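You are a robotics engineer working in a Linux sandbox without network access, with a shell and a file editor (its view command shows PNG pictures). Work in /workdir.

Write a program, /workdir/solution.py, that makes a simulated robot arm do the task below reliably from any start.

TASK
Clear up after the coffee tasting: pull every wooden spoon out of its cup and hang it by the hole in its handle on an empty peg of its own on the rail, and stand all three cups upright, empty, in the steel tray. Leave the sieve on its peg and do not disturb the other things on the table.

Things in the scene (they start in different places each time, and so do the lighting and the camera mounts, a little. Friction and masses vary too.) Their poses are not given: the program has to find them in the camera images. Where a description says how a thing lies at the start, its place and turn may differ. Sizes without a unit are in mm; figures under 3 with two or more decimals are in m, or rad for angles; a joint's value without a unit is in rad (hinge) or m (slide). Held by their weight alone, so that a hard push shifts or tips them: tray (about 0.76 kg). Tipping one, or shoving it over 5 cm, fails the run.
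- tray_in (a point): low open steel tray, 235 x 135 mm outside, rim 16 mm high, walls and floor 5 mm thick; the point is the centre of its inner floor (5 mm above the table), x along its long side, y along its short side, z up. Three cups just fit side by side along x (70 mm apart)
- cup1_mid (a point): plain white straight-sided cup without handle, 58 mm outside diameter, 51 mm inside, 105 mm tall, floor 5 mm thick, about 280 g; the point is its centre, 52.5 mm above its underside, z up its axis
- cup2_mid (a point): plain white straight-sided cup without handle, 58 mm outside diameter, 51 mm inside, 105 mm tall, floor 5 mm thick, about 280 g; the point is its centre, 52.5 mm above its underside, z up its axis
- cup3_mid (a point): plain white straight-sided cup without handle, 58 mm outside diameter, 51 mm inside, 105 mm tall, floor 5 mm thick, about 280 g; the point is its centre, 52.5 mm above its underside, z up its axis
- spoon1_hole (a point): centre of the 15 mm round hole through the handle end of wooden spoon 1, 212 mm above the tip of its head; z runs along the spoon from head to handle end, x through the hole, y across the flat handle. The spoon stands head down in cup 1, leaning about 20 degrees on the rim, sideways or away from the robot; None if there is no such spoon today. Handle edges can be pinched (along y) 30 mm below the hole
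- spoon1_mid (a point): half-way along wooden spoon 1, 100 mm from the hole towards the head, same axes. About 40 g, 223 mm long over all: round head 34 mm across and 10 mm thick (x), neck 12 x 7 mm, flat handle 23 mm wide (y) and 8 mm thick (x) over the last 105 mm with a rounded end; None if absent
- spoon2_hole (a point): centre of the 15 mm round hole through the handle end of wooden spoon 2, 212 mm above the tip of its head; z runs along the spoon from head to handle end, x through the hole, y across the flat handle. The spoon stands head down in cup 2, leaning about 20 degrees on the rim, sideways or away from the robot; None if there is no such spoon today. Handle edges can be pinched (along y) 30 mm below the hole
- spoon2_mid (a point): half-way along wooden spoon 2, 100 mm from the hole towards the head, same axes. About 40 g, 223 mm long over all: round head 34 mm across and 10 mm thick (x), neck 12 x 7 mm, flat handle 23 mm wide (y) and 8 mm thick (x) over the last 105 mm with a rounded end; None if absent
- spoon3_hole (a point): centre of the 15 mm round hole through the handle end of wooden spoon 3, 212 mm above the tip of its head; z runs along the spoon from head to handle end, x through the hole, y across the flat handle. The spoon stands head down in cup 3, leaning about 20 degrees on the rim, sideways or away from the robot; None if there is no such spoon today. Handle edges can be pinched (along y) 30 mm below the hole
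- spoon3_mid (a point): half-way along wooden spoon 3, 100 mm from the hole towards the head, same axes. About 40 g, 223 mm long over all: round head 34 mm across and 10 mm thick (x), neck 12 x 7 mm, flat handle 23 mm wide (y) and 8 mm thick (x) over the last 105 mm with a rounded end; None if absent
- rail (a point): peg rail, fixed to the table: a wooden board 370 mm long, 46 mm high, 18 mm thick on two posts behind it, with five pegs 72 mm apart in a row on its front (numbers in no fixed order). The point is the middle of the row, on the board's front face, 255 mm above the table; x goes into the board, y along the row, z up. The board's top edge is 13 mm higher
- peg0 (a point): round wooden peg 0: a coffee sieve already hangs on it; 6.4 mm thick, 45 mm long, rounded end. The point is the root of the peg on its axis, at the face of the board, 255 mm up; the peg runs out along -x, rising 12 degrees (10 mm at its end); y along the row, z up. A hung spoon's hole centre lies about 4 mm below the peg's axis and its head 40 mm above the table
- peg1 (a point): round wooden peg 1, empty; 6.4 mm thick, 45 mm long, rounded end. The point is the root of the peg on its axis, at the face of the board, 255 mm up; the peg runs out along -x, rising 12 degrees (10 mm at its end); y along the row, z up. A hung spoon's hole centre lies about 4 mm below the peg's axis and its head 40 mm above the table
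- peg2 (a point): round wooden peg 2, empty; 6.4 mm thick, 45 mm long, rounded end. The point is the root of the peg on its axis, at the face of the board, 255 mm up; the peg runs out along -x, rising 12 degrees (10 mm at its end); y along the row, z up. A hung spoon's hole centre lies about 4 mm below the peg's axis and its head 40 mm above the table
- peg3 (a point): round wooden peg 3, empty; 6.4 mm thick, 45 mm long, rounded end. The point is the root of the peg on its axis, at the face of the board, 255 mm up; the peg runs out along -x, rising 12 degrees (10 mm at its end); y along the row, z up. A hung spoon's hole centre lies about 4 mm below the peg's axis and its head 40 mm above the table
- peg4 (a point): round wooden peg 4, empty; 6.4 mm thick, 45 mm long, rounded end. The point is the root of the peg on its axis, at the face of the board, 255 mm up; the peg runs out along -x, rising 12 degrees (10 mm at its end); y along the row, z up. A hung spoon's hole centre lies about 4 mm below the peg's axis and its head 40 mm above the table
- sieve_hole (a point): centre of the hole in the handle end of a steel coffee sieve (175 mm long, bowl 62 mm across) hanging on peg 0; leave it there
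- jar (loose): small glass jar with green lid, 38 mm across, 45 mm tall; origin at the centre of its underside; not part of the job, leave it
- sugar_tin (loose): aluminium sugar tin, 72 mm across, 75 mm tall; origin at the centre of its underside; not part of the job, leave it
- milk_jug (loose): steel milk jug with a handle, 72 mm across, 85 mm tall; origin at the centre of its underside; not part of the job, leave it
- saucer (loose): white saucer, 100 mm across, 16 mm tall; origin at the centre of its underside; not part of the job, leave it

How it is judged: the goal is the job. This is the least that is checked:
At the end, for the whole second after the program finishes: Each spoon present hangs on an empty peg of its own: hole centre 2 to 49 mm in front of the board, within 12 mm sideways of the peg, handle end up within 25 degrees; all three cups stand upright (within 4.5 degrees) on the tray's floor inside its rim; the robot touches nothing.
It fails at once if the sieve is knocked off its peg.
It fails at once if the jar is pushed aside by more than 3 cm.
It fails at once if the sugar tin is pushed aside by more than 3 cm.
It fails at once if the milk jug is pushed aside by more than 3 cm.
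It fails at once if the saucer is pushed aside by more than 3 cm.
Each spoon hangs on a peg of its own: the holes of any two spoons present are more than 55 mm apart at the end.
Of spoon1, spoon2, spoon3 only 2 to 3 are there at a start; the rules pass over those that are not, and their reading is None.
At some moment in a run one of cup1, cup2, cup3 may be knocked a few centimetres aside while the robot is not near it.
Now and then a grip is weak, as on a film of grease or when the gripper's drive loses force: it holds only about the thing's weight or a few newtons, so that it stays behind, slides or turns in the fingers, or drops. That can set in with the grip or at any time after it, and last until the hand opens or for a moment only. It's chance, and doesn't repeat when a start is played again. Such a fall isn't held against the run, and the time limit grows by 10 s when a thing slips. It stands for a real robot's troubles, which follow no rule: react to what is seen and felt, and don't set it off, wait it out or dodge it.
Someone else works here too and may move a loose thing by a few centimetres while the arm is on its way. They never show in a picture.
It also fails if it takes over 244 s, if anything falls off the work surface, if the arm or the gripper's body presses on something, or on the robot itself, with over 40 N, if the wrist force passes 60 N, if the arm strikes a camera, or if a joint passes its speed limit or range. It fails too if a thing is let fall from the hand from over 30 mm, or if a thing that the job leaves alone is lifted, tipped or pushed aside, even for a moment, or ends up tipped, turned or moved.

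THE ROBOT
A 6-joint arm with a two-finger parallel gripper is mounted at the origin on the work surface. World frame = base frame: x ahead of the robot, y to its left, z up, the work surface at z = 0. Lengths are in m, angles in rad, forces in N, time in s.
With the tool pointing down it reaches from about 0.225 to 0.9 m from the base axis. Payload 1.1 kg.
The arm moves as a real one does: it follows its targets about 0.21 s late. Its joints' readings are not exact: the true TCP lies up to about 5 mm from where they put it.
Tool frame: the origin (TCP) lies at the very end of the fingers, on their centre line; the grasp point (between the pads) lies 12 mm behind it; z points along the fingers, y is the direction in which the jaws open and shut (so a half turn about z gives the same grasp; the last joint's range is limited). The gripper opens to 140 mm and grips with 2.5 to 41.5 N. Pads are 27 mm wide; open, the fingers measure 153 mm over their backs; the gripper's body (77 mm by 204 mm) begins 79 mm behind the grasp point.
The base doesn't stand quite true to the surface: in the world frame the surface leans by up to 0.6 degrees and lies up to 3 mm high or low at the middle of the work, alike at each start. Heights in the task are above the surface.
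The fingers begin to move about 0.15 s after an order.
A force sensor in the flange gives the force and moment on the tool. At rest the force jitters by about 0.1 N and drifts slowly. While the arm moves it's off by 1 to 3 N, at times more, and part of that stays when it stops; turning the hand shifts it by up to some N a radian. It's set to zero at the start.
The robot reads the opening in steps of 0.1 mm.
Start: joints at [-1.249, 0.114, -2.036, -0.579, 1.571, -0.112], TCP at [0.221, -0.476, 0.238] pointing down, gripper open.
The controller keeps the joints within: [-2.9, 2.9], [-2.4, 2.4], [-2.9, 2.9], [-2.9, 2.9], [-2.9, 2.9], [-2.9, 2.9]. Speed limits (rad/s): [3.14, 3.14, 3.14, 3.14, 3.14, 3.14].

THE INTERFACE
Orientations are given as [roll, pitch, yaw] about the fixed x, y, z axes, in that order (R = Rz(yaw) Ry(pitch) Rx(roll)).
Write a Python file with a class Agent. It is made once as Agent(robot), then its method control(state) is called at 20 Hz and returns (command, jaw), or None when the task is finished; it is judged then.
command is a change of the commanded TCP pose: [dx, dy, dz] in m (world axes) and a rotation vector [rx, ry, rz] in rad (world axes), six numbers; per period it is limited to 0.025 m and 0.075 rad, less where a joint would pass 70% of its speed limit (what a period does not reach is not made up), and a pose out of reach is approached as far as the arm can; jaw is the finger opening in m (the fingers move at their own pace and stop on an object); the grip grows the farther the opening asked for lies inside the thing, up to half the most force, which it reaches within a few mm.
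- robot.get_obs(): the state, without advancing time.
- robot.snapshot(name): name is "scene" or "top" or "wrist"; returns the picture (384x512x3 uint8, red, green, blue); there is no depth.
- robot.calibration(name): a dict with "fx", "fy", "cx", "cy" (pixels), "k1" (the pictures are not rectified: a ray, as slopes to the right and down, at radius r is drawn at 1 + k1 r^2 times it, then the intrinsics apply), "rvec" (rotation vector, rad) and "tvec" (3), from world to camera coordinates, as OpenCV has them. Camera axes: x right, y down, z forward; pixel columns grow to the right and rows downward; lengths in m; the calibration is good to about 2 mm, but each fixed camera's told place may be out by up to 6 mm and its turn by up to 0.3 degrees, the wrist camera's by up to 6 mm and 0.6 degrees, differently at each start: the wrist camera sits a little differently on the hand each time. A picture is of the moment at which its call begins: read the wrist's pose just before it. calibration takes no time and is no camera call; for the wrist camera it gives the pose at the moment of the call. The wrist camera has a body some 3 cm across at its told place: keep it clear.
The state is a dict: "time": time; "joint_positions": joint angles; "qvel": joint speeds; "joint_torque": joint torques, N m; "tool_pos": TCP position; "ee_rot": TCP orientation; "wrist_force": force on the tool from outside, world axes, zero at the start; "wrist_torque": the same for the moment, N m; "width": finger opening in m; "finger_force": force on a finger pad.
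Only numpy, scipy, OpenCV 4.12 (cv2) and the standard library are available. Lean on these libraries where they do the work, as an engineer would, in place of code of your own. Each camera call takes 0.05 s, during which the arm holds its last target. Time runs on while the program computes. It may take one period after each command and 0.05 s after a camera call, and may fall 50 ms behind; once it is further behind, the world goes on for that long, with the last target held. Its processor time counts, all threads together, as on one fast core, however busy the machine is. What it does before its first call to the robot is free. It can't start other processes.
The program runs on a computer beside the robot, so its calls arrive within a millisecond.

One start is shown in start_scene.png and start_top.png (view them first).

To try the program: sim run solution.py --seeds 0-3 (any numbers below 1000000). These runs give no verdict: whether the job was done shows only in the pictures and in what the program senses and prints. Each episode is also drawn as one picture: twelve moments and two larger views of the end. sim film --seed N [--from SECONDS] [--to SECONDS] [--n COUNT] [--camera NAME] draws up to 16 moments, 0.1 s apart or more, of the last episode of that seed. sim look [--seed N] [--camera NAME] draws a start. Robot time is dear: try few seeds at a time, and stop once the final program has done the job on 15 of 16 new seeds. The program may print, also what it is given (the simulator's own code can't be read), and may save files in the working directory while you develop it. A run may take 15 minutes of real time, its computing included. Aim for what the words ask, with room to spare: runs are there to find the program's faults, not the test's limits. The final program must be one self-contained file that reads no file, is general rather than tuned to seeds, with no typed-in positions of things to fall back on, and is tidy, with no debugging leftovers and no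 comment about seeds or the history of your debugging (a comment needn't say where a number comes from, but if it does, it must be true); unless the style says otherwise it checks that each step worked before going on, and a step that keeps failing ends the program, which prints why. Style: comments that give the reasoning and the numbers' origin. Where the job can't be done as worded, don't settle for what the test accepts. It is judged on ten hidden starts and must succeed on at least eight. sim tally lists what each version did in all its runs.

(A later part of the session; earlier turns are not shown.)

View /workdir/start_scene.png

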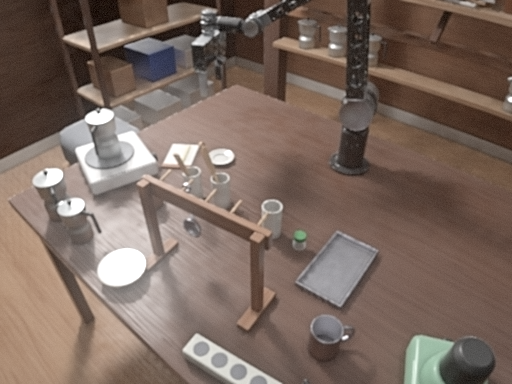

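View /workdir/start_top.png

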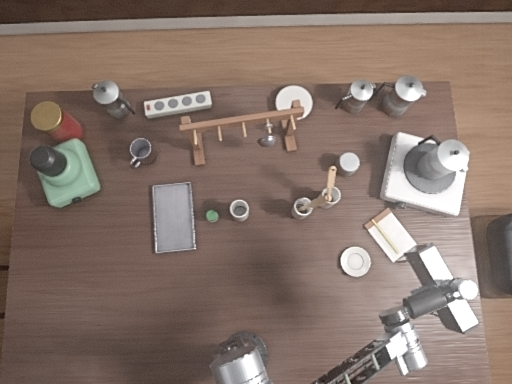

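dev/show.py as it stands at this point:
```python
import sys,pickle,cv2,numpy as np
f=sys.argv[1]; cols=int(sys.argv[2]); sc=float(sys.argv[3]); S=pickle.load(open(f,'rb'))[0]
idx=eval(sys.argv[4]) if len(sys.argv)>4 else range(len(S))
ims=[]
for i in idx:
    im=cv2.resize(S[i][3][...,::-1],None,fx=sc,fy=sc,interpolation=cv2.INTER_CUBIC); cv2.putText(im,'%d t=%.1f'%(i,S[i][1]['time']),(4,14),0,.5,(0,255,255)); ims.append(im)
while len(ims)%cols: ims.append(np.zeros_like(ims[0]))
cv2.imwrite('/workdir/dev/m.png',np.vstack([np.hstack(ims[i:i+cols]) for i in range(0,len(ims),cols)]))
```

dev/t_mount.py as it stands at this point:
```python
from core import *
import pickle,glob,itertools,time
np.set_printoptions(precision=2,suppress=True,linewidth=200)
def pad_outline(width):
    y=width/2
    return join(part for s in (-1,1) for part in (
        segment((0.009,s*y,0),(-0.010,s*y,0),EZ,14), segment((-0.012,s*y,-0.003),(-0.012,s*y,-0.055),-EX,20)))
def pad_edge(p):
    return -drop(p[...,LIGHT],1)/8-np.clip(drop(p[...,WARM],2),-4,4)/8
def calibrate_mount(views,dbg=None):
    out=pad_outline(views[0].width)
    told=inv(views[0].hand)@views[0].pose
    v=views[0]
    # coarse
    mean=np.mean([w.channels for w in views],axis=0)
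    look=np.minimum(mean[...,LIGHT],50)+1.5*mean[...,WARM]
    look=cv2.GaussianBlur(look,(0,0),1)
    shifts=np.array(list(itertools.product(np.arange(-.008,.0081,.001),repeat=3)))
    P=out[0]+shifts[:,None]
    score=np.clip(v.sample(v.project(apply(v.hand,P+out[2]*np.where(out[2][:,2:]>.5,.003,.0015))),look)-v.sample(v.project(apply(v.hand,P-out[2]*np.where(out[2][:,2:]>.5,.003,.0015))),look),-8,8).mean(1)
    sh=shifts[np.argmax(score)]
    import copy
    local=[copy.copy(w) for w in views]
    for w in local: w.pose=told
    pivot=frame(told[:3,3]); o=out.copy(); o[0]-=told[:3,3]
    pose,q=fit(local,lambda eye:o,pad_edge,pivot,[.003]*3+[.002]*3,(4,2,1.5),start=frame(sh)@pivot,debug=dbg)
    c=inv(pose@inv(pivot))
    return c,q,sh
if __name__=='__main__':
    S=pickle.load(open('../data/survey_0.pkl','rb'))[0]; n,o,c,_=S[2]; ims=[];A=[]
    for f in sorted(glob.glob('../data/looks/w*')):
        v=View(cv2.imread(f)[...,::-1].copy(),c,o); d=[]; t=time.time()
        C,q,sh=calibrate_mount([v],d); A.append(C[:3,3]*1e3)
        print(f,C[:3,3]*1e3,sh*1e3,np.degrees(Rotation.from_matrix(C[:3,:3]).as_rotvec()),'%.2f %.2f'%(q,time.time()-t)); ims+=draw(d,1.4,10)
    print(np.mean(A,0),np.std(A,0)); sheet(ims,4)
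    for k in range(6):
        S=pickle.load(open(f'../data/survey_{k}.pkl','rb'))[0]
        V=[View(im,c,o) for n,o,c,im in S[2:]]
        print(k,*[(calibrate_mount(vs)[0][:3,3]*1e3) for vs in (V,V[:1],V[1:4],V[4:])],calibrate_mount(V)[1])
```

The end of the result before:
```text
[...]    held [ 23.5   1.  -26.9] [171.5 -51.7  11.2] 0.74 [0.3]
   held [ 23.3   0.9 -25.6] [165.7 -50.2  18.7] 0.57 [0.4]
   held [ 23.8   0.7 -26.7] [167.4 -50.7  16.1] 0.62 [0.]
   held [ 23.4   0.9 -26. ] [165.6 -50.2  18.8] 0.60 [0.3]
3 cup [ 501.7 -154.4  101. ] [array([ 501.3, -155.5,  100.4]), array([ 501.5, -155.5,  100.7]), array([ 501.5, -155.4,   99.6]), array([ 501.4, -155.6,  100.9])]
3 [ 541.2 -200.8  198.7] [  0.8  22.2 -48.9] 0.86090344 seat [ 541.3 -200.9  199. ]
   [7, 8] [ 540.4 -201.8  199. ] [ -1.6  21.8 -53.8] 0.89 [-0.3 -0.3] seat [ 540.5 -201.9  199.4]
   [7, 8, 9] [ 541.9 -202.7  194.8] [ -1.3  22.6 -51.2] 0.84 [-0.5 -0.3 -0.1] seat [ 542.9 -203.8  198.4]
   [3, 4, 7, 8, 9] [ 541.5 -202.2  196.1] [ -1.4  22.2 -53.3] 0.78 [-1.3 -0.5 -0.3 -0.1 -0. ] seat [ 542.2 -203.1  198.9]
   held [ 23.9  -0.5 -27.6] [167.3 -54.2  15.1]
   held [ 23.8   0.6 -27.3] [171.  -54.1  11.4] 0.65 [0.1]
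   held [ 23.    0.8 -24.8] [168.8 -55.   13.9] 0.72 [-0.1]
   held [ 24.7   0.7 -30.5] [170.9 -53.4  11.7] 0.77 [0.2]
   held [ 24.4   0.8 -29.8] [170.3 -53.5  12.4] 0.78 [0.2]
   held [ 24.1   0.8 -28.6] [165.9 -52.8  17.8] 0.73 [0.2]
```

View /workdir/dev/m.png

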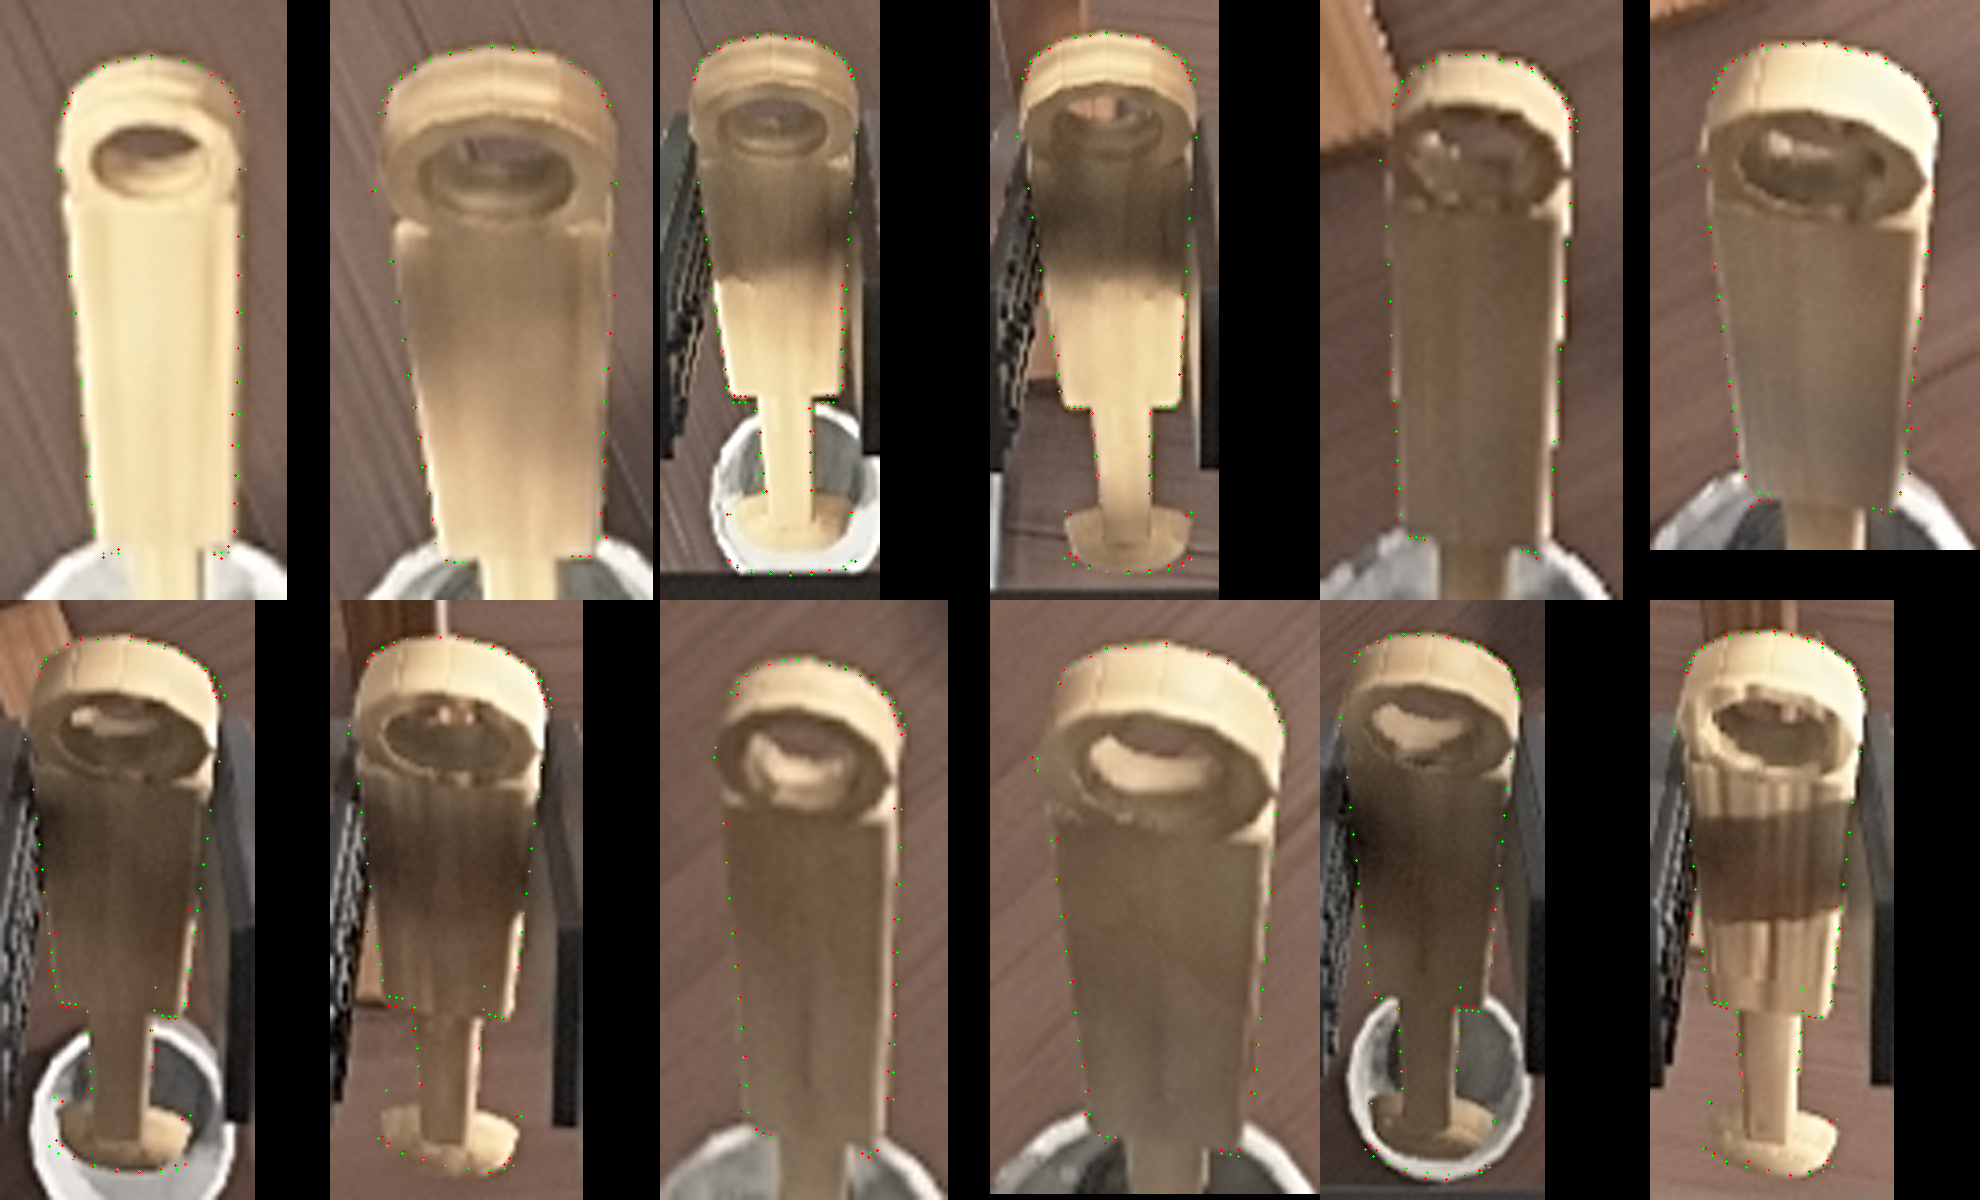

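```bash
cd /workdir; cat > solution.py <<'E'
"""Hang the wooden spoons on the peg rail, then stand the cups in the tray.

Things are found by colour in plan views and then measured by fitting their known outlines to
edges in the wrist pictures.  Whatever must be exact (hole against peg, cup against tray) is
measured last in one and the same picture, so the errors of arm and camera mount cancel.

Poses are 4 x 4 matrices.  Lengths are in m, angles in rad; sizes of things are those of the task.
"""
import copy
import itertools
from dataclasses import dataclass

import cv2
import numpy as np
from scipy import ndimage
from scipy.optimize import least_squares
from scipy.spatial.transform import Rotation, Slerp
from skimage_free import nothing
E
cat > solution.py <<'E'
"""Hang the wooden spoons on the peg rail, then stand the cups in the tray.

Things are found by colour in plan views and then measured by fitting their known outlines to
edges in the wrist pictures.  Whatever must be exact (hole against peg, cup against tray) is
measured last in one and the same picture, so the errors of arm and camera mount cancel.

Poses are 4 x 4 matrices.  Lengths are in m, angles in rad; sizes of things are those of the task.
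"""
import copy
import itertools
from collections import Counter
from dataclasses import dataclass

import cv2
import numpy as np
from numpy import radians
from numpy.linalg import inv, norm
from scipy import ndimage, sparse
from scipy.optimize import least_squares
from scipy.spatial.transform import Rotation, Slerp

cv2.setNumThreads(1)  # the time of all threads counts, so more of them gain nothing

EX, EY, EZ = np.eye(3)
PERIOD = 0.05
AREA = np.array([[0.1, 0.9], [-0.6, 0.6]])  # x and y range searched: the table within reach

# Cup frame: centre of the rim, z up.
CUP_HEIGHT, CUP_RADIUS, CUP_DEPTH, RIM_RADIUS = 0.105, 0.029, 0.100, 0.02725
# Spoon frame: centre of the hole, axes as in the task.
HEAD, HEAD_RADIUS, HANDLE_END, HANDLE_WIDTH = np.array([0, 0, -0.195]), 0.017, -0.0935, 0.023
# Rail frame as in the task.
PEG_HEIGHT, PEG_LENGTH, PEG_RADIUS = 0.255, 0.045, 0.0032
PEG_AXIS = np.array([-np.cos(radians(12)), 0, np.sin(radians(12))])
PEG_ROOTS = np.outer(np.arange(-2, 3) * 0.072, EY)
# Tray frame: centre of its underside, x along the long side.
TRAY_HALF, TRAY_RIM, TRAY_WALL = np.array([0.1175, 0.0675, 0]), 0.016, 0.005
SLOTS = (-0.072, 0.0, 0.072)  # leaves 14 mm between the cups and 11 mm to the end walls


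class Setback(Exception):
    """A step did not work; it may be tried again after a new look at the table."""


class GiveUp(Exception):
    """The job cannot go on."""


# ---------------------------------------------------------------------------------- geometry

def frame(position=(0, 0, 0), rotvec=(0, 0, 0)):
    pose = np.eye(4)
    pose[:3, :3] = cv2.Rodrigues(np.array(rotvec, float))[0]
    pose[:3, 3] = position
    return pose


def apply(pose, points):
    """Points through one pose, or (n, 3) points through each of a stack of poses."""
    place = pose[:3, 3] if pose.ndim == 2 else pose[:, None, :3, 3]
    return np.asarray(points) @ pose[..., :3, :3].swapaxes(-1, -2) + place


def unit(v):
    return v / (norm(v, axis=-1, keepdims=True) + 1e-12)


def raised(pose, height):
    return frame(height * EZ) @ pose


def distance(a, b):
    return norm(a[:3, 3] - b[:3, 3])


def heading(vector):
    return np.arctan2(vector[1], vector[0])


def pointing_down(position, yaw, tilt=0.0):
    """Tool pose with the camera's side towards yaw and the fingers tilted that way."""
    return frame(position, yaw * EZ) @ frame(rotvec=-tilt * EY) @ frame(rotvec=np.pi * EX)


def interpolate(poses, knots, at):
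    poses = np.asarray(poses)
    result = np.tile(np.eye(4), (len(at), 1, 1))
    result[:, :3, :3] = Slerp(knots, Rotation.from_matrix(poses[:, :3, :3]))(at).as_matrix()
    result[:, :3, 3] = np.transpose([np.interp(at, knots, poses[:, i, 3]) for i in range(3)])
    return result


def densify(poses, per_leg):
    legs = len(poses) - 1
    return interpolate(poses, np.arange(legs + 1), np.linspace(0, legs, legs * per_leg + 1))


# ----------------------------------------------------------------------- the arm and its room

# Link lengths, fitted to the joint angles and tool poses that the arm reports.
SHOULDER, UPPER_ARM, FOREARM, WRIST_LINK, WRIST_SIDE, TOOL_LENGTH = (
    0.2455, 0.4367, 0.3802, 0.1538, 0.0588, 0.233)
TOOL_AT_ZERO = np.array([[0, -1, 0], [0, 0, -1], [1, 0, 0]])
JOINT_LIMITS = np.array([2.9, 2.4, 2.9, 2.9, 2.9, 2.9])
GRASP_POINT = frame(0.012 * EZ)  # the TCP as seen from the grasp point


def solve_arm(poses):
    """Joint angles for tool poses, whether they are usable, and balls around the wrist joints."""
    wrist = poses[:, :3, 3] - TOOL_LENGTH * poses[:, :3, 2]
    radial = np.sqrt(np.maximum(wrist[:, 0] ** 2 + wrist[:, 1] ** 2 - WRIST_SIDE ** 2, 0))
    q1 = heading(wrist.T) - np.arctan2(WRIST_SIDE, radial)
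    base = Rotation.from_rotvec(np.outer(q1, EZ))
    pitch, q5, roll = (base.inv() * Rotation.from_matrix(poses[:, :3, :3] @ TOOL_AT_ZERO.T)).as_euler("YZY").T
    x, z = radial - WRIST_LINK * np.sin(pitch), wrist[:, 2] - WRIST_LINK * np.cos(pitch) - SHOULDER
    span = np.hypot(x, z)
    bend = np.arccos(np.clip((span ** 2 - UPPER_ARM ** 2 - FOREARM ** 2) / (2 * UPPER_ARM * FOREARM), -1, 1))
    q2 = np.arctan2(x, z) - np.arctan2(FOREARM * np.sin(bend), UPPER_ARM + FOREARM * np.cos(bend))
    joints = np.c_[q1, q2, -bend, pitch - q2 - bend, q5, -roll]
    # Usable: off the limits and the wrist's singularity, not stretched, not folded onto the shoulder.
    usable = (np.all(abs(joints) < JOINT_LIMITS - 0.06, axis=1) & (np.sin(q5) > 0.3)
              & (x > 0.13) & (span > 0.15) & (span < 0.8) & (z + SHOULDER > 0.08))
    housing = [base.apply(np.c_[x, np.full_like(x, y), z + SHOULDER]) for y in (-0.04, 0.01, WRIST_SIDE)]
    return joints, usable, np.concatenate(housing + [(housing[-1] + wrist) / 2, wrist])


def hand_boxes(opening):
    """(centre, half size) in the tool frame: fingers, body, flange, camera."""
    finger = opening / 2 + 0.005
    return [((0, finger, -0.045), (0.0135, 0.005, 0.045)), ((0, -finger, -0.045), (0.0135, 0.005, 0.045)),
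            ((0, 0, -0.13), (0.0385, 0.102, 0.039)), ((0, 0, -0.2), (0.04, 0.04, 0.04)),
            ((0.076, 0, -0.172), (0.02, 0.02, 0.02))]


SPOON_BOXES = [((0, 0, -0.083), (0.004, 0.0115, 0.095)), (HEAD, (0.005, 0.017, 0.017))]


def balls(pose, start, end, radius):
    """A rod as a row of balls (x, y, z, radius)."""
    count = 2 + int(norm(np.subtract(end, start)) / max(radius, 0.012))
    return np.c_[apply(pose, np.linspace(start, end, count)), np.full(count, radius)]


def box_gap(poses, boxes, obstacles):
    """Least distance between boxes that move with the poses and the obstacle balls."""
    local = (obstacles[:, :3] - poses[:, None, :3, 3]) @ poses[:, :3, :3]
    near = norm(local, axis=2) < 0.3
    local, radii = local[near], obstacles[near.nonzero()[1], 3]
    return min(np.min(norm(np.maximum(abs(local - centre) - half, 0), axis=1) - radii, initial=1)
               for centre, half in boxes)


def clearance(path, opening, obstacles, spoon=None):
    """Least room that hand, wrist and a held spoon have along a path; -1 if the arm can't follow it."""
    poses = densify(path, 6)
    joints, usable, wrist = solve_arm(poses)
    if not usable[1:].all() or abs(np.diff(joints, axis=0)).max() > 2:
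        return -1.0
    gaps = [box_gap(poses, hand_boxes(opening), obstacles),
            np.min(norm(wrist[:, None] - obstacles[:, :3], axis=2) - obstacles[:, 3]) - 0.045]
    if spoon is not None:
        gaps.append(box_gap(poses @ spoon, SPOON_BOXES, obstacles))
    return min(gaps)


def cup_route(start, goal, obstacles):
    """Corners (x, y) of a short, roomy way for a cup, and the least room it has there."""
    cell = 0.01
    grid = np.stack(np.meshgrid(*(np.arange(*limits, cell) for limits in AREA), indexing="ij"), -1)
    points = grid.reshape(-1, 2)
    room = np.min(norm(points[:, None] - obstacles[:, :2], axis=2) - obstacles[:, 3], axis=1) - CUP_RADIUS
    # Dear within 6 cm of a thing, since things get moved by a few cm, and where the arm is cramped.
    cost = (1 + 8 * np.clip(1 - room / 0.06, 0, 1) ** 2 + 300 * (room < 0.004)
            + 200 * np.maximum(0.38 - norm(points, axis=1), 0))
    index = np.arange(len(points)).reshape(grid.shape[:2])
    a, b = (np.concatenate([part.ravel() for part in parts]) for parts in zip(
        (index[1:], index[:-1]), (index[:, 1:], index[:, :-1]),
        (index[1:, 1:], index[:-1, :-1]), (index[1:, :-1], index[:-1, 1:])))
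    graph = sparse.csr_array(((cost[a] + cost[b]) * norm(points[a] - points[b], axis=1), (a, b)), (len(points),) * 2)
    first, last = (norm(points - end, axis=1).argmin() for end in (start, goal))
    following = sparse.csgraph.dijkstra(graph, False, last, return_predecessors=True)[1]
    chain = [first]
    while chain[-1] != last:
        chain.append(following[chain[-1]])
    inner = chain[2:-2]
    corners = cv2.approxPolyDP(np.float32([start, *points[inner], goal]), 0.007, False)[:, 0]
    return np.vstack([start, corners[1:-1], goal]), room[inner].min(initial=1)


# ---------------------------------------------------------------------------------- pictures

LIGHT, WARM, YELLOW, BROWN = range(4)
STEP = 0.5  # px between the samples of an edge profile


class View:
    """A rectified picture with its camera pose.

    Channels: LIGHT and WARM are L and b of Lab.  YELLOW is b - 1.3 a, which is about 0 on table
    and steel and 8 to 25 on spoons and pegs.  BROWN is colour per brightness as a share of the
    table's: 1 on the table, also in shadow, and 0 on anything grey.
    """

    def __init__(self, image, calibration):
        c = calibration
        self.matrix = np.array([[c["fx"], 0, c["cx"]], [0, c["fy"], c["cy"]], [0, 0, 1]])
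        maps = cv2.initUndistortRectifyMap(self.matrix, np.array([c["k1"], 0, 0, 0]), None, self.matrix,
                                           image.shape[1::-1], cv2.CV_32FC1)
        image = cv2.remap(image, *maps, cv2.INTER_CUBIC, borderMode=cv2.BORDER_REPLICATE)
        light, red, warm = cv2.split(cv2.cvtColor(image.astype(np.float32) / 255, cv2.COLOR_RGB2Lab))
        middle = np.s_[100:300:4, ::4]  # mostly table in every camera
        yellow = warm - 1.3 * red
        brown = (red + warm) / (cv2.GaussianBlur(light, (0, 0), 1.5) + 16)
        self.channels = cv2.merge([light, warm, yellow - np.median(yellow[middle]), brown / np.median(brown[middle])])
        self.pose = inv(frame(c["tvec"], c["rvec"]))
        self.valid = np.zeros(light.shape, np.float32)
        self.valid[3:-3, 3:-3] = 1
        self.hand = self.opening = None

    def correct_mount(self, correction):
        """Move a wrist view's camera to its true place on the hand and blank out the hand."""
        self.pose = self.hand @ correction @ inv(self.hand) @ self.pose
        # The gripper's body fills the picture below this point of the tool frame.
        self.valid[int(self.project(apply(self.hand, [0.045, 0, -0.137]))[1]):] = 0
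        for side in (-1, 1):
            self.hide(apply(self.hand, [(x, side * (self.opening / 2 + y), z) for x in (-0.012, 0.014)
                                        for z, back in ((0, 0.007), (-0.11, 0.016)) for y in (0.001, back)]))

    def hide(self, points):
        cv2.fillConvexPoly(self.valid, cv2.convexHull(self.project(points).round().astype(np.int32)), 0)

    def without(self, cups):
        """The same view with these cups blanked out."""
        view = copy.copy(self)
        view.valid = self.valid.copy()
        ring = circle(CUP_RADIUS + 0.004, 12)[0]
        for cup in cups:
            view.hide(apply(cup, np.r_[ring, ring - CUP_HEIGHT * EZ]))
        return view

    def project(self, points):
        p = (points - self.pose[:3, 3]) @ self.pose[:3, :3] @ self.matrix.T
        return p[..., :2] / np.maximum(p[..., 2:], 1e-3)

    @staticmethod
    def sample(layer, pixels):
        values = cv2.remap(layer, pixels.reshape(-1, pixels.shape[-2], 2).astype(np.float32), None, cv2.INTER_LINEAR)
        return values.reshape(pixels.shape[:-1] + layer.shape[2:])

    def plan(self, layer, height, cell):
        """A layer as it falls on a level plane over AREA; rows run along x, columns along y."""
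        grid = np.array([[0, cell, AREA[0, 0]], [cell, 0, AREA[1, 0]], [0, 0, height], [0, 0, 1]])
        rows, columns = np.round(np.ptp(AREA, axis=1) / cell).astype(int)
        return cv2.warpPerspective(layer, self.matrix @ inv(self.pose)[:3] @ grid, (columns, rows),
                                   flags=cv2.INTER_LINEAR | cv2.WARP_INVERSE_MAP)


def mean_plan(views, layer_of, height, cell):
    """Plan view averaged over the views that see each cell, and how many do."""
    seen = sum(view.plan(view.valid, height, cell) for view in views)
    total = sum(view.plan(layer_of(view.channels) * view.valid, height, cell) for view in views)
    return total / np.maximum(seen, 1), seen


def match_shape(plan, cell, outside_by, size, border, yaws, allowed=True):
    """Pose and score of the flat shape that stands out most from a border around it.

    outside_by(x, y) is the distance from the shape, negative inside; size bounds its extent.
    """
    n = int((size + border) / cell) + 1
    x, y = np.mgrid[-n:n + 1, -n:n + 1] * cell
    best = (-np.inf,)
    for yaw in yaws:
        gap = outside_by(np.cos(yaw) * x + np.sin(yaw) * y, np.cos(yaw) * y - np.sin(yaw) * x)
        inner, outer = gap < 0, (gap >= 0) & (gap < border)
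        score = cv2.filter2D(plan, -1, np.float32(inner / inner.sum() - outer / outer.sum())) * allowed
        best = max(best, (score.max(), yaw, *np.unravel_index(score.argmax(), score.shape)))
    return frame((*(AREA[:, 0] + cell * np.array(best[2:])), 0), best[1] * EZ), best[0]


def box_shape(half_x, half_y):
    return lambda x, y: np.maximum(abs(x) - half_x, abs(y) - half_y)


def plan_distance(point, cell):
    x, y = (np.arange(round((high - low) / cell)) * cell + low for low, high in AREA)
    return np.hypot(x[:, None] - point[0], y - point[1])


# ---------------------------------------------------------------------------- outline fitting
# An outline is three arrays: points, directions along it, and directions out of the thing.

def segment(start, end, outward, count):
    return np.array([np.linspace(start, end, count), np.tile(unit(np.subtract(end, start)), (count, 1)),
                     np.tile(outward, (count, 1))])


def arc(centre, radius, ahead, side, degrees):
    angles = radians(degrees)[:, None]
    outward = np.cos(angles) * ahead + np.sin(angles) * side
    return np.array([centre + radius * outward, np.cos(angles) * side - np.sin(angles) * ahead, outward])


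def circle(radius, count):
    return arc(0, radius, EX, EY, np.arange(count) * 360 / count)


def join(parts):
    return np.concatenate(list(parts), axis=1)


def drop(profile, channel, half):
    """How much a channel falls going outwards over +-half px, at each place of the profiles."""
    shift = round(half / STEP)
    return np.roll(profile[..., channel], shift, axis=1) - np.roll(profile[..., channel], -shift, axis=1)


def find_edges(view, pixels, normals, reach, strength):
    """The strongest edge within reach px across each outline point, and its weight (0 to 1)."""
    offsets = np.arange(-reach - 3, reach + 3 + STEP, STEP)
    lines = pixels[:, None] + offsets[:, None] * normals[:, None]
    along = normals[:, None, ::-1] * (1, -1)
    profile = sum(view.sample(view.channels, lines + k * along) for k in (-1, 0, 1)) / 3
    score, offsets = np.maximum(strength(profile), 0)[:, 5:-5], offsets[5:-5]
    best = 1 + np.argmax((score * np.exp(-0.5 * (offsets / reach) ** 2))[:, 1:-1], axis=1)
    before, peak, after = (score[np.arange(len(pixels)), best + k] for k in (-1, 0, 1))
    vertex = np.clip(0.5 * (after - before) / np.maximum(2 * peak - before - after, 1e-6), -1, 1)
    return pixels + (offsets[best] + STEP * vertex)[:, None] * normals, np.minimum(peak, 1)


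def fit(views, outline, strength, prior, sigma, reaches, start=None, swell=0.0):
    """Fit a pose to edges; returns it and the share of the visible outline that lies on edges.

    outline(eye) is the outline seen from a point of the thing's own frame.  sigma is how far the
    pose may stray from the prior, along and about its axes.  The outline may swell by about
    swell px in each view: bright things look wider, and that must not pass for nearness.
    """
    def moved(x):
        return prior @ frame(x[:3] * sigma[:3], x[3:6] * sigma[3:])

    def misses(x):
        pose = moved(x)
        return np.concatenate([np.sum((view.project(apply(pose, points)) - found) * normals, axis=1) + swell * extra
                               for view, (points, normals, found), extra in zip(views, matches, x[6:])])

    x = np.zeros(6 + len(views))
    if start is not None:
        offset = inv(prior) @ start
        x[:6] = np.r_[offset[:3, 3], Rotation.from_matrix(offset[:3, :3]).as_rotvec()] / sigma
    for reach in reaches:
        pose, matches, weights, visible = moved(x), [], [], []
        for view in views:
            points, along, outward = outline(apply(inv(pose), view.pose[:3, 3]))
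            pixels, onward, beyond = (view.project(apply(pose, points + 1e-4 * d)) for d in (0, along, outward))
            normals = unit(onward - pixels)[:, ::-1] * (1, -1)
            normals *= np.sign(np.sum(normals * (beyond - pixels), axis=1))[:, None]
            found, weight = find_edges(view, pixels, normals, reach, strength)
            matches.append((points, normals, found))
            visible.append(view.sample(view.valid, pixels))
            weights.append(weight * visible[-1])
        weights, soft = np.concatenate(weights), max(0.4, reach / 5)
        # arcsinh lets wrong edges lose their pull, which the prior (x itself) must not.
        x = least_squares(lambda x: np.r_[np.sqrt(weights) * soft * np.arcsinh(misses(x) / soft), x],
                          x, method="lm", xtol=1e-2, ftol=1e-3).x
    return moved(x), np.sum(weights * (abs(misses(x)) < 1.2)) / max(np.concatenate(visible).sum(), len(points) / 3)


FIXED = 1e-5  # sigma of what a fit must not change


def wood_edge(profile):
    # Colour is blurred over some px, so it only picks the edge; brightness then places it.
    return np.clip(drop(profile, YELLOW, 2) / 5, 0, 1) * (0.5 + abs(drop(profile, LIGHT, 1)) / 10)


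def steel_edge(profile):
    return np.clip(-drop(profile, BROWN, 2) / 0.35, 0, 1.5) * np.minimum(0.5 + abs(drop(profile, LIGHT, 1)) / 15, 1)


def pad_edge(profile):
    return -drop(profile, LIGHT, 1) / 8 - np.clip(drop(profile, WARM, 2), -4, 4) / 8


def bright_line(profile):
    light = profile[..., LIGHT]
    return sum(light - np.roll(light, shift, axis=1) for shift in (-5, -3, 3, 5)) / 60


# --------------------------------------------------------------------------------- the things

def calibrate_mount(views):
    """Correction (tool frame) of the wrist camera's told pose, from where it sees the open pads."""
    y = views[0].opening / 2
    # Tip and far side of each pad's face, as measured in wrist pictures.
    outline = join(part for s in (-y, y) for part in (
        segment((0.009, s, -0.001), (-0.010, s, -0.001), EZ, 14),
        segment((-0.012, s, -0.004), (-0.012, s, -0.055), -EX, 20)))
    on_hand = [copy.copy(view) for view in views]
    for view in on_hand:
        view.pose = inv(view.hand) @ view.pose
    # Over several views the background evens out while the dark, grey pads stay.
    mean = np.mean([np.minimum(v.channels[..., LIGHT], 50) + 1.5 * v.channels[..., WARM] for v in views], axis=0)
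    shifts = np.array(list(itertools.product(np.arange(-0.008, 0.0081, 0.001), repeat=3)))
    across = outline[2] * (0.0015, 0, 0.003)  # about 2 px either way
    outer, inner = (View.sample(mean, on_hand[0].project(outline[0] + shifts[:, None] + d)) for d in (across, -across))
    shift = shifts[np.clip(outer - inner, -8, 8).mean(axis=1).argmax()]
    lens = frame(on_hand[0].pose[:3, 3])
    outline[0] -= lens[:3, 3]
    pose, quality = fit(on_hand, lambda eye: outline, pad_edge, lens, [0.003] * 3 + [0.002] * 3, (3, 1.5),
                        start=frame(shift) @ lens)
    if quality < 0.5:
        raise GiveUp("the wrist camera does not show the finger pads")
    return lens @ inv(pose)


def find_rail(top):
    """Rough pose of the rail: its board is the only long orange bar, and it faces the robot."""
    cell = 0.005
    plan, _ = mean_plan([top], lambda c: np.clip(c[..., WARM], 8, 30), PEG_HEIGHT + 0.013, cell)
    board, _ = match_shape(plan, cell, box_shape(0.010, 0.185), 0.186, 0.025, radians(np.arange(-44, 45, 2)))
    return board @ frame((-0.009, 0, PEG_HEIGHT))


def peg_outline(eye):
    parts = []
    for root in PEG_ROOTS:
        end = root + (PEG_LENGTH - PEG_RADIUS) * PEG_AXIS
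        sight = unit(eye - end)
        side = unit(np.cross(PEG_AXIS, sight))
        parts.append(arc(end, PEG_RADIUS, np.cross(sight, side), side, np.arange(-50, 51, 25)))
        for out in (side, -side):
            parts.append(segment(root + 0.012 * PEG_AXIS + PEG_RADIUS * out, end + PEG_RADIUS * out, out, 7))
    return join(parts)


def fit_rail(views, prior):
    return fit(views, peg_outline, wood_edge, prior, (0.01, 0.01, 0.004, 0.005, 0.003, 0.02), (10, 5, 2.5, 1.5), swell=0.5)


def find_sieve(views, rail):
    """Index of the peg under which every view shows steel, where the sieve's bowl would be."""
    bowl = np.array([(0, y, -0.135 + z) for y in (-0.015, 0, 0.015) for z in (-0.015, 0, 0.015)])
    points = apply(rail, bowl + PEG_ROOTS[:, None, None] - np.outer(np.arange(0.004, 0.04, 0.004), EX)[:, None])
    return int(mean_at(views, points, lambda c: np.clip(c[..., BROWN], 0, 1), 1).mean(axis=2).min(axis=1).argmin())


def mean_at(views, points, value_of, unseen):
    """A value of the channels at points of the world, averaged over the views that see them."""
    total, count = 0.01 * unseen, 0.01
    for view in views:
        pixels = view.project(points)
        seen = view.sample(view.valid, pixels)
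        total, count = total + seen * value_of(view.sample(view.channels, pixels)), count + seen
    return total / count


def tray_outline(eye):
    parts = []
    for out, along in ((EX, EY), (-EX, EY), (EY, EX), (-EY, EX)):
        middle = out * TRAY_HALF
        middle = middle + (0 if out @ (eye - middle) > 0 else TRAY_RIM) * EZ  # a wall in view ends at the table
        parts.append(segment(middle - 0.92 * along * TRAY_HALF, middle + 0.92 * along * TRAY_HALF, out, 16))
    return join(parts)


def find_tray(views, last=None):
    """Rough pose of the tray: a grey rectangle with table around it, near its last place if known."""
    cell = 0.005
    plan, _ = mean_plan(views, lambda c: np.clip(2 - 4 * c[..., BROWN], -1, 1), TRAY_RIM, cell)
    yaws, allowed = radians(np.arange(-90, 90, 4)), True
    if last is not None:
        yaws, allowed = heading(last[:3, 0]) + radians(np.arange(-21, 22, 3)), plan_distance(last[:3, 3], cell) < 0.08
    pose, _ = match_shape(plan, cell, box_shape(*TRAY_HALF[:2]), norm(TRAY_HALF), 0.02, yaws, allowed)
    return pose if last is None else raised(pose, last[2, 3])


def fit_tray(views, prior):
    height = 0.003 if len(views) > 1 else FIXED
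    return fit(views, tray_outline, steel_edge, prior, (0.01, 0.01, height, FIXED, FIXED, 0.05), (8, 4, 2), swell=0.5)


def find_rims(views, height):
    """Places of thin white rings of a cup's size at the height of a rim, best first."""
    cell = 0.002
    ring = np.float32(abs(np.hypot(*np.mgrid[-16:17, -16:17]) * cell - RIM_RADIUS) < 0.003)
    wider_than_rim = cv2.getStructuringElement(cv2.MORPH_ELLIPSE, (7, 7))
    total = seen = 0
    for view in views:
        white = cv2.GaussianBlur(view.channels[..., LIGHT] - 1.5 * np.maximum(view.channels[..., WARM], 0), (0, 0), 0.6)
        ridges = cv2.morphologyEx(view.plan(white, height, cell), cv2.MORPH_TOPHAT, wider_than_rim)
        valid = view.plan(view.valid, height, cell)
        total, seen = total + np.minimum(ridges / 15, 1) * valid, seen + valid
    total, seen = (cv2.filter2D(image, -1, ring / ring.sum()) for image in (total, seen))
    score = total / np.maximum(seen, min(0.7 * len(views), 1.5))
    peaks = np.argwhere((score == ndimage.maximum_filter(score, 31)) & (score > 0.33))
    return [frame((*(AREA[:, 0] + cell * p), height)) for p in sorted(peaks, key=lambda p: -score[tuple(p)])]


def fit_rim(views, prior, height=0.003, tilt=FIXED, start=None):
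    return fit(views, lambda eye: circle(RIM_RADIUS, 48), bright_line, prior,
               (0.008, 0.008, height, tilt, tilt, FIXED), (5, 2.5, 1.5), start=start)


def spoon_outline(whole):
    """Outline of the handle, or of the whole spoon, as a function of the eye."""
    # With half thicknesses; the long edges are rounded, which makes them seem thinner.
    parts = [(arc(0, 0.0117, EZ, EY, np.arange(-90, 91, 10)), 0.004)]
    for s in (-1, 1):
        parts.append((segment((0, s * 0.0115, -0.014), (0, s * 0.0115, -0.088), s * EY, 10), 0.0033))
        parts.append((segment((0, s * 0.0078, HANDLE_END), (0, s * 0.0102, HANDLE_END), -EZ, 3), 0.004))
        if whole:
            parts.append((segment((0, s * 0.006, -0.1), (0, s * 0.006, -0.15), s * EY, 5), 0.003))
    if whole:
        parts.append((arc(HEAD, HEAD_RADIUS, -EZ, EY, np.arange(-100, 101, 20)), 0.003))
    flat = join(part for part, _ in parts)
    half = np.concatenate([np.full(part.shape[1], thickness) for part, thickness in parts])

    def outline(eye):
        points, along, outward = flat.copy()
        # Where the narrow side is in view, the silhouette is the edge of the far face.
        points[:, 0] = -half * np.sign(eye[0]) * np.sign(np.sum(outward * (eye - points), axis=1))
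        return points, along, outward
    return outline


HANDLE_OUTLINE, SPOON_OUTLINE = spoon_outline(False), spoon_outline(True)


def best_spoon(views, candidates):
    """The candidate pose whose handle is most yellow against its surroundings, and by how much."""
    inside = [(0, y, z) for y in (-0.007, 0.007) for z in np.linspace(-0.088, -0.012, 7)] + [(0, 0, 0.009)] * 3
    beside = [(0, y, z) for y in (-0.019, 0.019) for z in np.linspace(-0.075, 0, 5)]
    beyond = [(0, y, 0.026) for y in (-0.006, 0, 0.006)]
    candidates = np.array(candidates)
    wood = mean_at(views, apply(candidates, inside + beside + beyond), lambda c: np.clip(c[..., YELLOW], 0, 12), 1)
    score = wood[:, :len(inside)].mean(axis=1) - wood[:, len(inside):].mean(axis=1)
    return candidates[score.argmax()], score.max()


SPOON_SEEN = 3.5  # of best_spoon's score


def seated(spoon, rim):
    """The spoon slid along its axis until its head rests on the cup's floor."""
    rest = rim[2, 3] - CUP_DEPTH + HEAD_RADIUS + 0.0005
    return spoon @ frame(EZ * (rest - apply(spoon, HEAD)[2]) / spoon[2, 2])


def fit_standing_spoon(views, spoon, rim):
    # The handle is seen nearly end-on, so its height is better known from the cup than from edges.
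    for reaches in ((8, 4), (2.5,), (1.5,)):
        spoon, quality = fit(views, HANDLE_OUTLINE, wood_edge, seated(spoon, rim),
                             (0.005, 0.005, 0.0001, 0.04, 0.015, 0.15), reaches, swell=0.7)
    return spoon, quality


def find_standing_spoon(views, rim):
    """Pose of the spoon in this cup, or None: neck on the rim, head at the opposite wall."""
    leaning = [frame((0.0215, 0, 0), radians(lean) * EY) @ frame(0.106 * EZ) for lean in (17, 22)]
    spoon, score = best_spoon(views, [rim @ frame(rotvec=yaw * EZ) @ pose
                                      for yaw in radians(np.arange(0, 360, 3)) for pose in leaning])
    return fit_standing_spoon(views, spoon, rim)[0] if score > SPOON_SEEN else None


def find_hung_spoon(views, rail, peg):
    spoon, score = best_spoon(views, [rail @ frame(PEG_ROOTS[peg] + along * PEG_AXIS + (0, y, -0.004))
                                      for along in np.arange(0.004, 0.044, 0.003) for y in (-0.003, 0, 0.003)])
    return spoon if score > SPOON_SEEN else None


def find_clutter(views):
    """Balls filling the space that looks unlike the table from every side (a visual hull)."""
    cell, found = 0.015, []
    unlike = {id(view.channels): np.float32((abs(view.channels[..., BROWN] - 1) > 0.5) | (view.channels[..., YELLOW] > 8))
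              for view in views}
    for height in (0.035, 0.07, 0.12, 0.17):
        share, seen = mean_plan(views, lambda c: unlike[id(c)], height, cell)
        cells = np.argwhere((share > 0.85) & (seen > 2.5))
        found.append(np.c_[AREA[:, 0] + cell * cells, np.tile((height, 0.012), (len(cells), 1))])
    return np.concatenate(found)


@dataclass(eq=False)
class Cup:
    rim: np.ndarray
    spoon: np.ndarray = None


# ----------------------------------------------------------------------------------- the job

class Agent:
    def __init__(self, robot):
        self.robot = robot
        self.job = self.run()
        self.state = self.target = self.mount = None
        self.jaw = 0.14
        self.held_width = None
        self.rail = self.tray = self.sieve = self.clutter = self.spoon_count = None
        self.cups, self.hung = [], {}

    def control(self, state):
        self.state = state
        return next(self.job, None)

    def run(self):
        self.target = self.tool()
        setbacks = Counter()
        try:
            yield from self.survey()
            while not self.finished():
                try:
                    yield from self.hang_spoons()
                    yield from self.stow_cups()
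                except Setback as setback:
                    print(f"{self.state['time']:.0f} s: {setback}")
                    setbacks[str(setback)] += 1
                    if setbacks[str(setback)] > 3:
                        raise GiveUp(f"again and again {setback}")
                    yield from self.withdraw()
                yield from self.survey()
            print(f"Done after {self.state['time']:.0f} s: {len(self.hung)} spoons hang, 3 cups stand in the tray.")
        except (GiveUp, Setback) as reason:
            print(f"Stopped after {self.state['time']:.0f} s: {reason}.")

    def finished(self):
        return (len(self.hung) >= self.spoon_count and len(self.cups) == 3
                and all(cup.spoon is None and self.in_tray(cup) for cup in self.cups))

    # ------------------------------------------------------------------------------- moving

    def tool(self, state=None):
        state = state or self.state
        return frame(state["tool_pos"], Rotation.from_euler("xyz", state["ee_rot"]).as_rotvec())

    def step(self, pose):
        """Command a pose for one period, and notice if a held thing has gone."""
        turn = Rotation.from_matrix(pose[:3, :3] @ self.target[:3, :3].T).as_rotvec()
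        command, self.target = np.r_[pose[:3, 3] - self.target[:3, 3], turn], pose
        yield command, self.jaw
        if self.held_width and self.state["width"] < self.held_width - 0.006:
            self.held_width = None
            raise Setback("the thing slipped out of the fingers")

    def try_move(self, path, speed, force_limit):
        """Follow a path and come to rest.  Returns None, or the force that stopped the move."""
        poses = densify([self.target, *path], 20)
        joints, _, _ = solve_arm(poses)
        turns = Rotation.from_matrix(poses[1:, :3, :3] @ poses[:-1, :3, :3].swapaxes(1, 2)).magnitude()
        # 1.7 rad/s keeps the joints under the 2.2 at which the controller would cut a command short.
        times = np.max([norm(np.diff(poses[:, :3, 3], axis=0), axis=1) / speed, turns / min(1.3, 0.2 + 4 * speed),
                        abs(np.diff(joints, axis=0)).max(axis=1) / 1.7], axis=0)
        knots = np.r_[0, np.cumsum(times + 1e-6)]
        pace = np.convolve(np.ones(int(knots[-1] / PERIOD) + 1), np.ones(2 + int(12 * speed)))  # soft start and stop
        ticks = np.minimum(np.cumsum(pace) / pace.sum(), 1) * knots[-1]
        free = np.array(self.state["wrist_force"])
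        for tick, pose in enumerate([*interpolate(poses, knots, ticks), *[poses[-1]] * 20]):
            yield from self.step(pose)
            force = self.state["wrist_force"] - free
            if norm(force) > force_limit:
                yield from self.yield_to(force)
                return force
            if tick >= len(ticks) + 5 and abs(np.array(self.state["qvel"])).max() < 0.025:
                break  # the arm is 0.21 s late, so it cannot be at rest sooner
        return None

    def yield_to(self, force):
        """Take the target back to where the arm is, and 1 mm the way it is pushed."""
        here = frame(0.001 * unit(force)) @ self.tool()
        ticks = 1 + int(distance(here, self.target) / 0.02)
        for pose in [*densify([self.target, here], ticks)[1:], *[here] * 6]:
            yield from self.step(pose)

    def move(self, *path, speed=0.3, force_limit=25):
        if (yield from self.try_move(path, speed, force_limit)) is not None:
            raise Setback("the hand ran into something")

    def travel(self, goal):
        """Take the empty hand to a pose: straight if there is room, or else over everything."""
        def high(pose, height):
            return raised(pose, max(height - pose[2, 3], 0))
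        ways = [[goal]] + [[high(self.target, z), high(goal, z), goal] for z in (0.2, 0.27, 0.33, 0.4)]
        middle = (self.target[:3, 3] + goal[:3, 3]) / 2
        ways.append([ways[-1][0], pointing_down((*middle[:2], 0.4), heading(middle)), *ways[-1][1:]])
        obstacles = self.obstacles()
        opening = max(self.jaw, self.state["width"])
        ends = min(clearance([pose, pose], opening, obstacles) for pose in (self.target, goal))
        enough = np.clip(ends - 0.003, 0.001, 0.035)
        way = max(ways, key=lambda way: min(clearance([self.target, *way], opening, obstacles), enough))
        yield from self.move(*way, speed=0.4)

    def set_jaw(self, opening):
        self.jaw, widths = opening, []
        while len(widths) < 6 or (np.ptp(widths[-3:]) > 0.0003 and len(widths) < 40):
            yield from self.step(self.target)
            widths.append(self.state["width"])

    def grip(self, width):
        """Close on a thing of this width, 10 mm past it for the full force."""
        yield from self.set_jaw(width - 0.01)
        if abs(self.state["width"] - width) > 0.005:
            raise Setback("the fingers did not close on the thing")
        self.held_width = self.state["width"]

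    def release(self, opening):
        self.held_width = None
        yield from self.set_jaw(opening)

    def withdraw(self):
        """After a setback: put down what is still held, and back away."""
        if self.held_width:
            self.held_width = None
            yield from self.try_move([raised(self.target, -self.target[2, 3])], 0.03, 7)
        yield from self.release(min(self.state["width"] + 0.025, 0.14))
        yield from self.move(self.target @ frame(-0.06 * EZ), speed=0.08)

    # ------------------------------------------------------------------------------ looking

    def look(self, camera="wrist"):
        state, calibration = self.robot.get_obs(), self.robot.calibration(camera)
        view = View(self.robot.snapshot(camera), calibration)
        if camera == "wrist":
            view.hand, view.opening = self.tool(state), state["width"]
            if self.mount is not None:
                view.correct_mount(self.mount)
        return view

    def survey(self):
        """Look over the table from four places and find everything anew."""
        first = self.rail is None
        self.jaw = 0.14
        if first:
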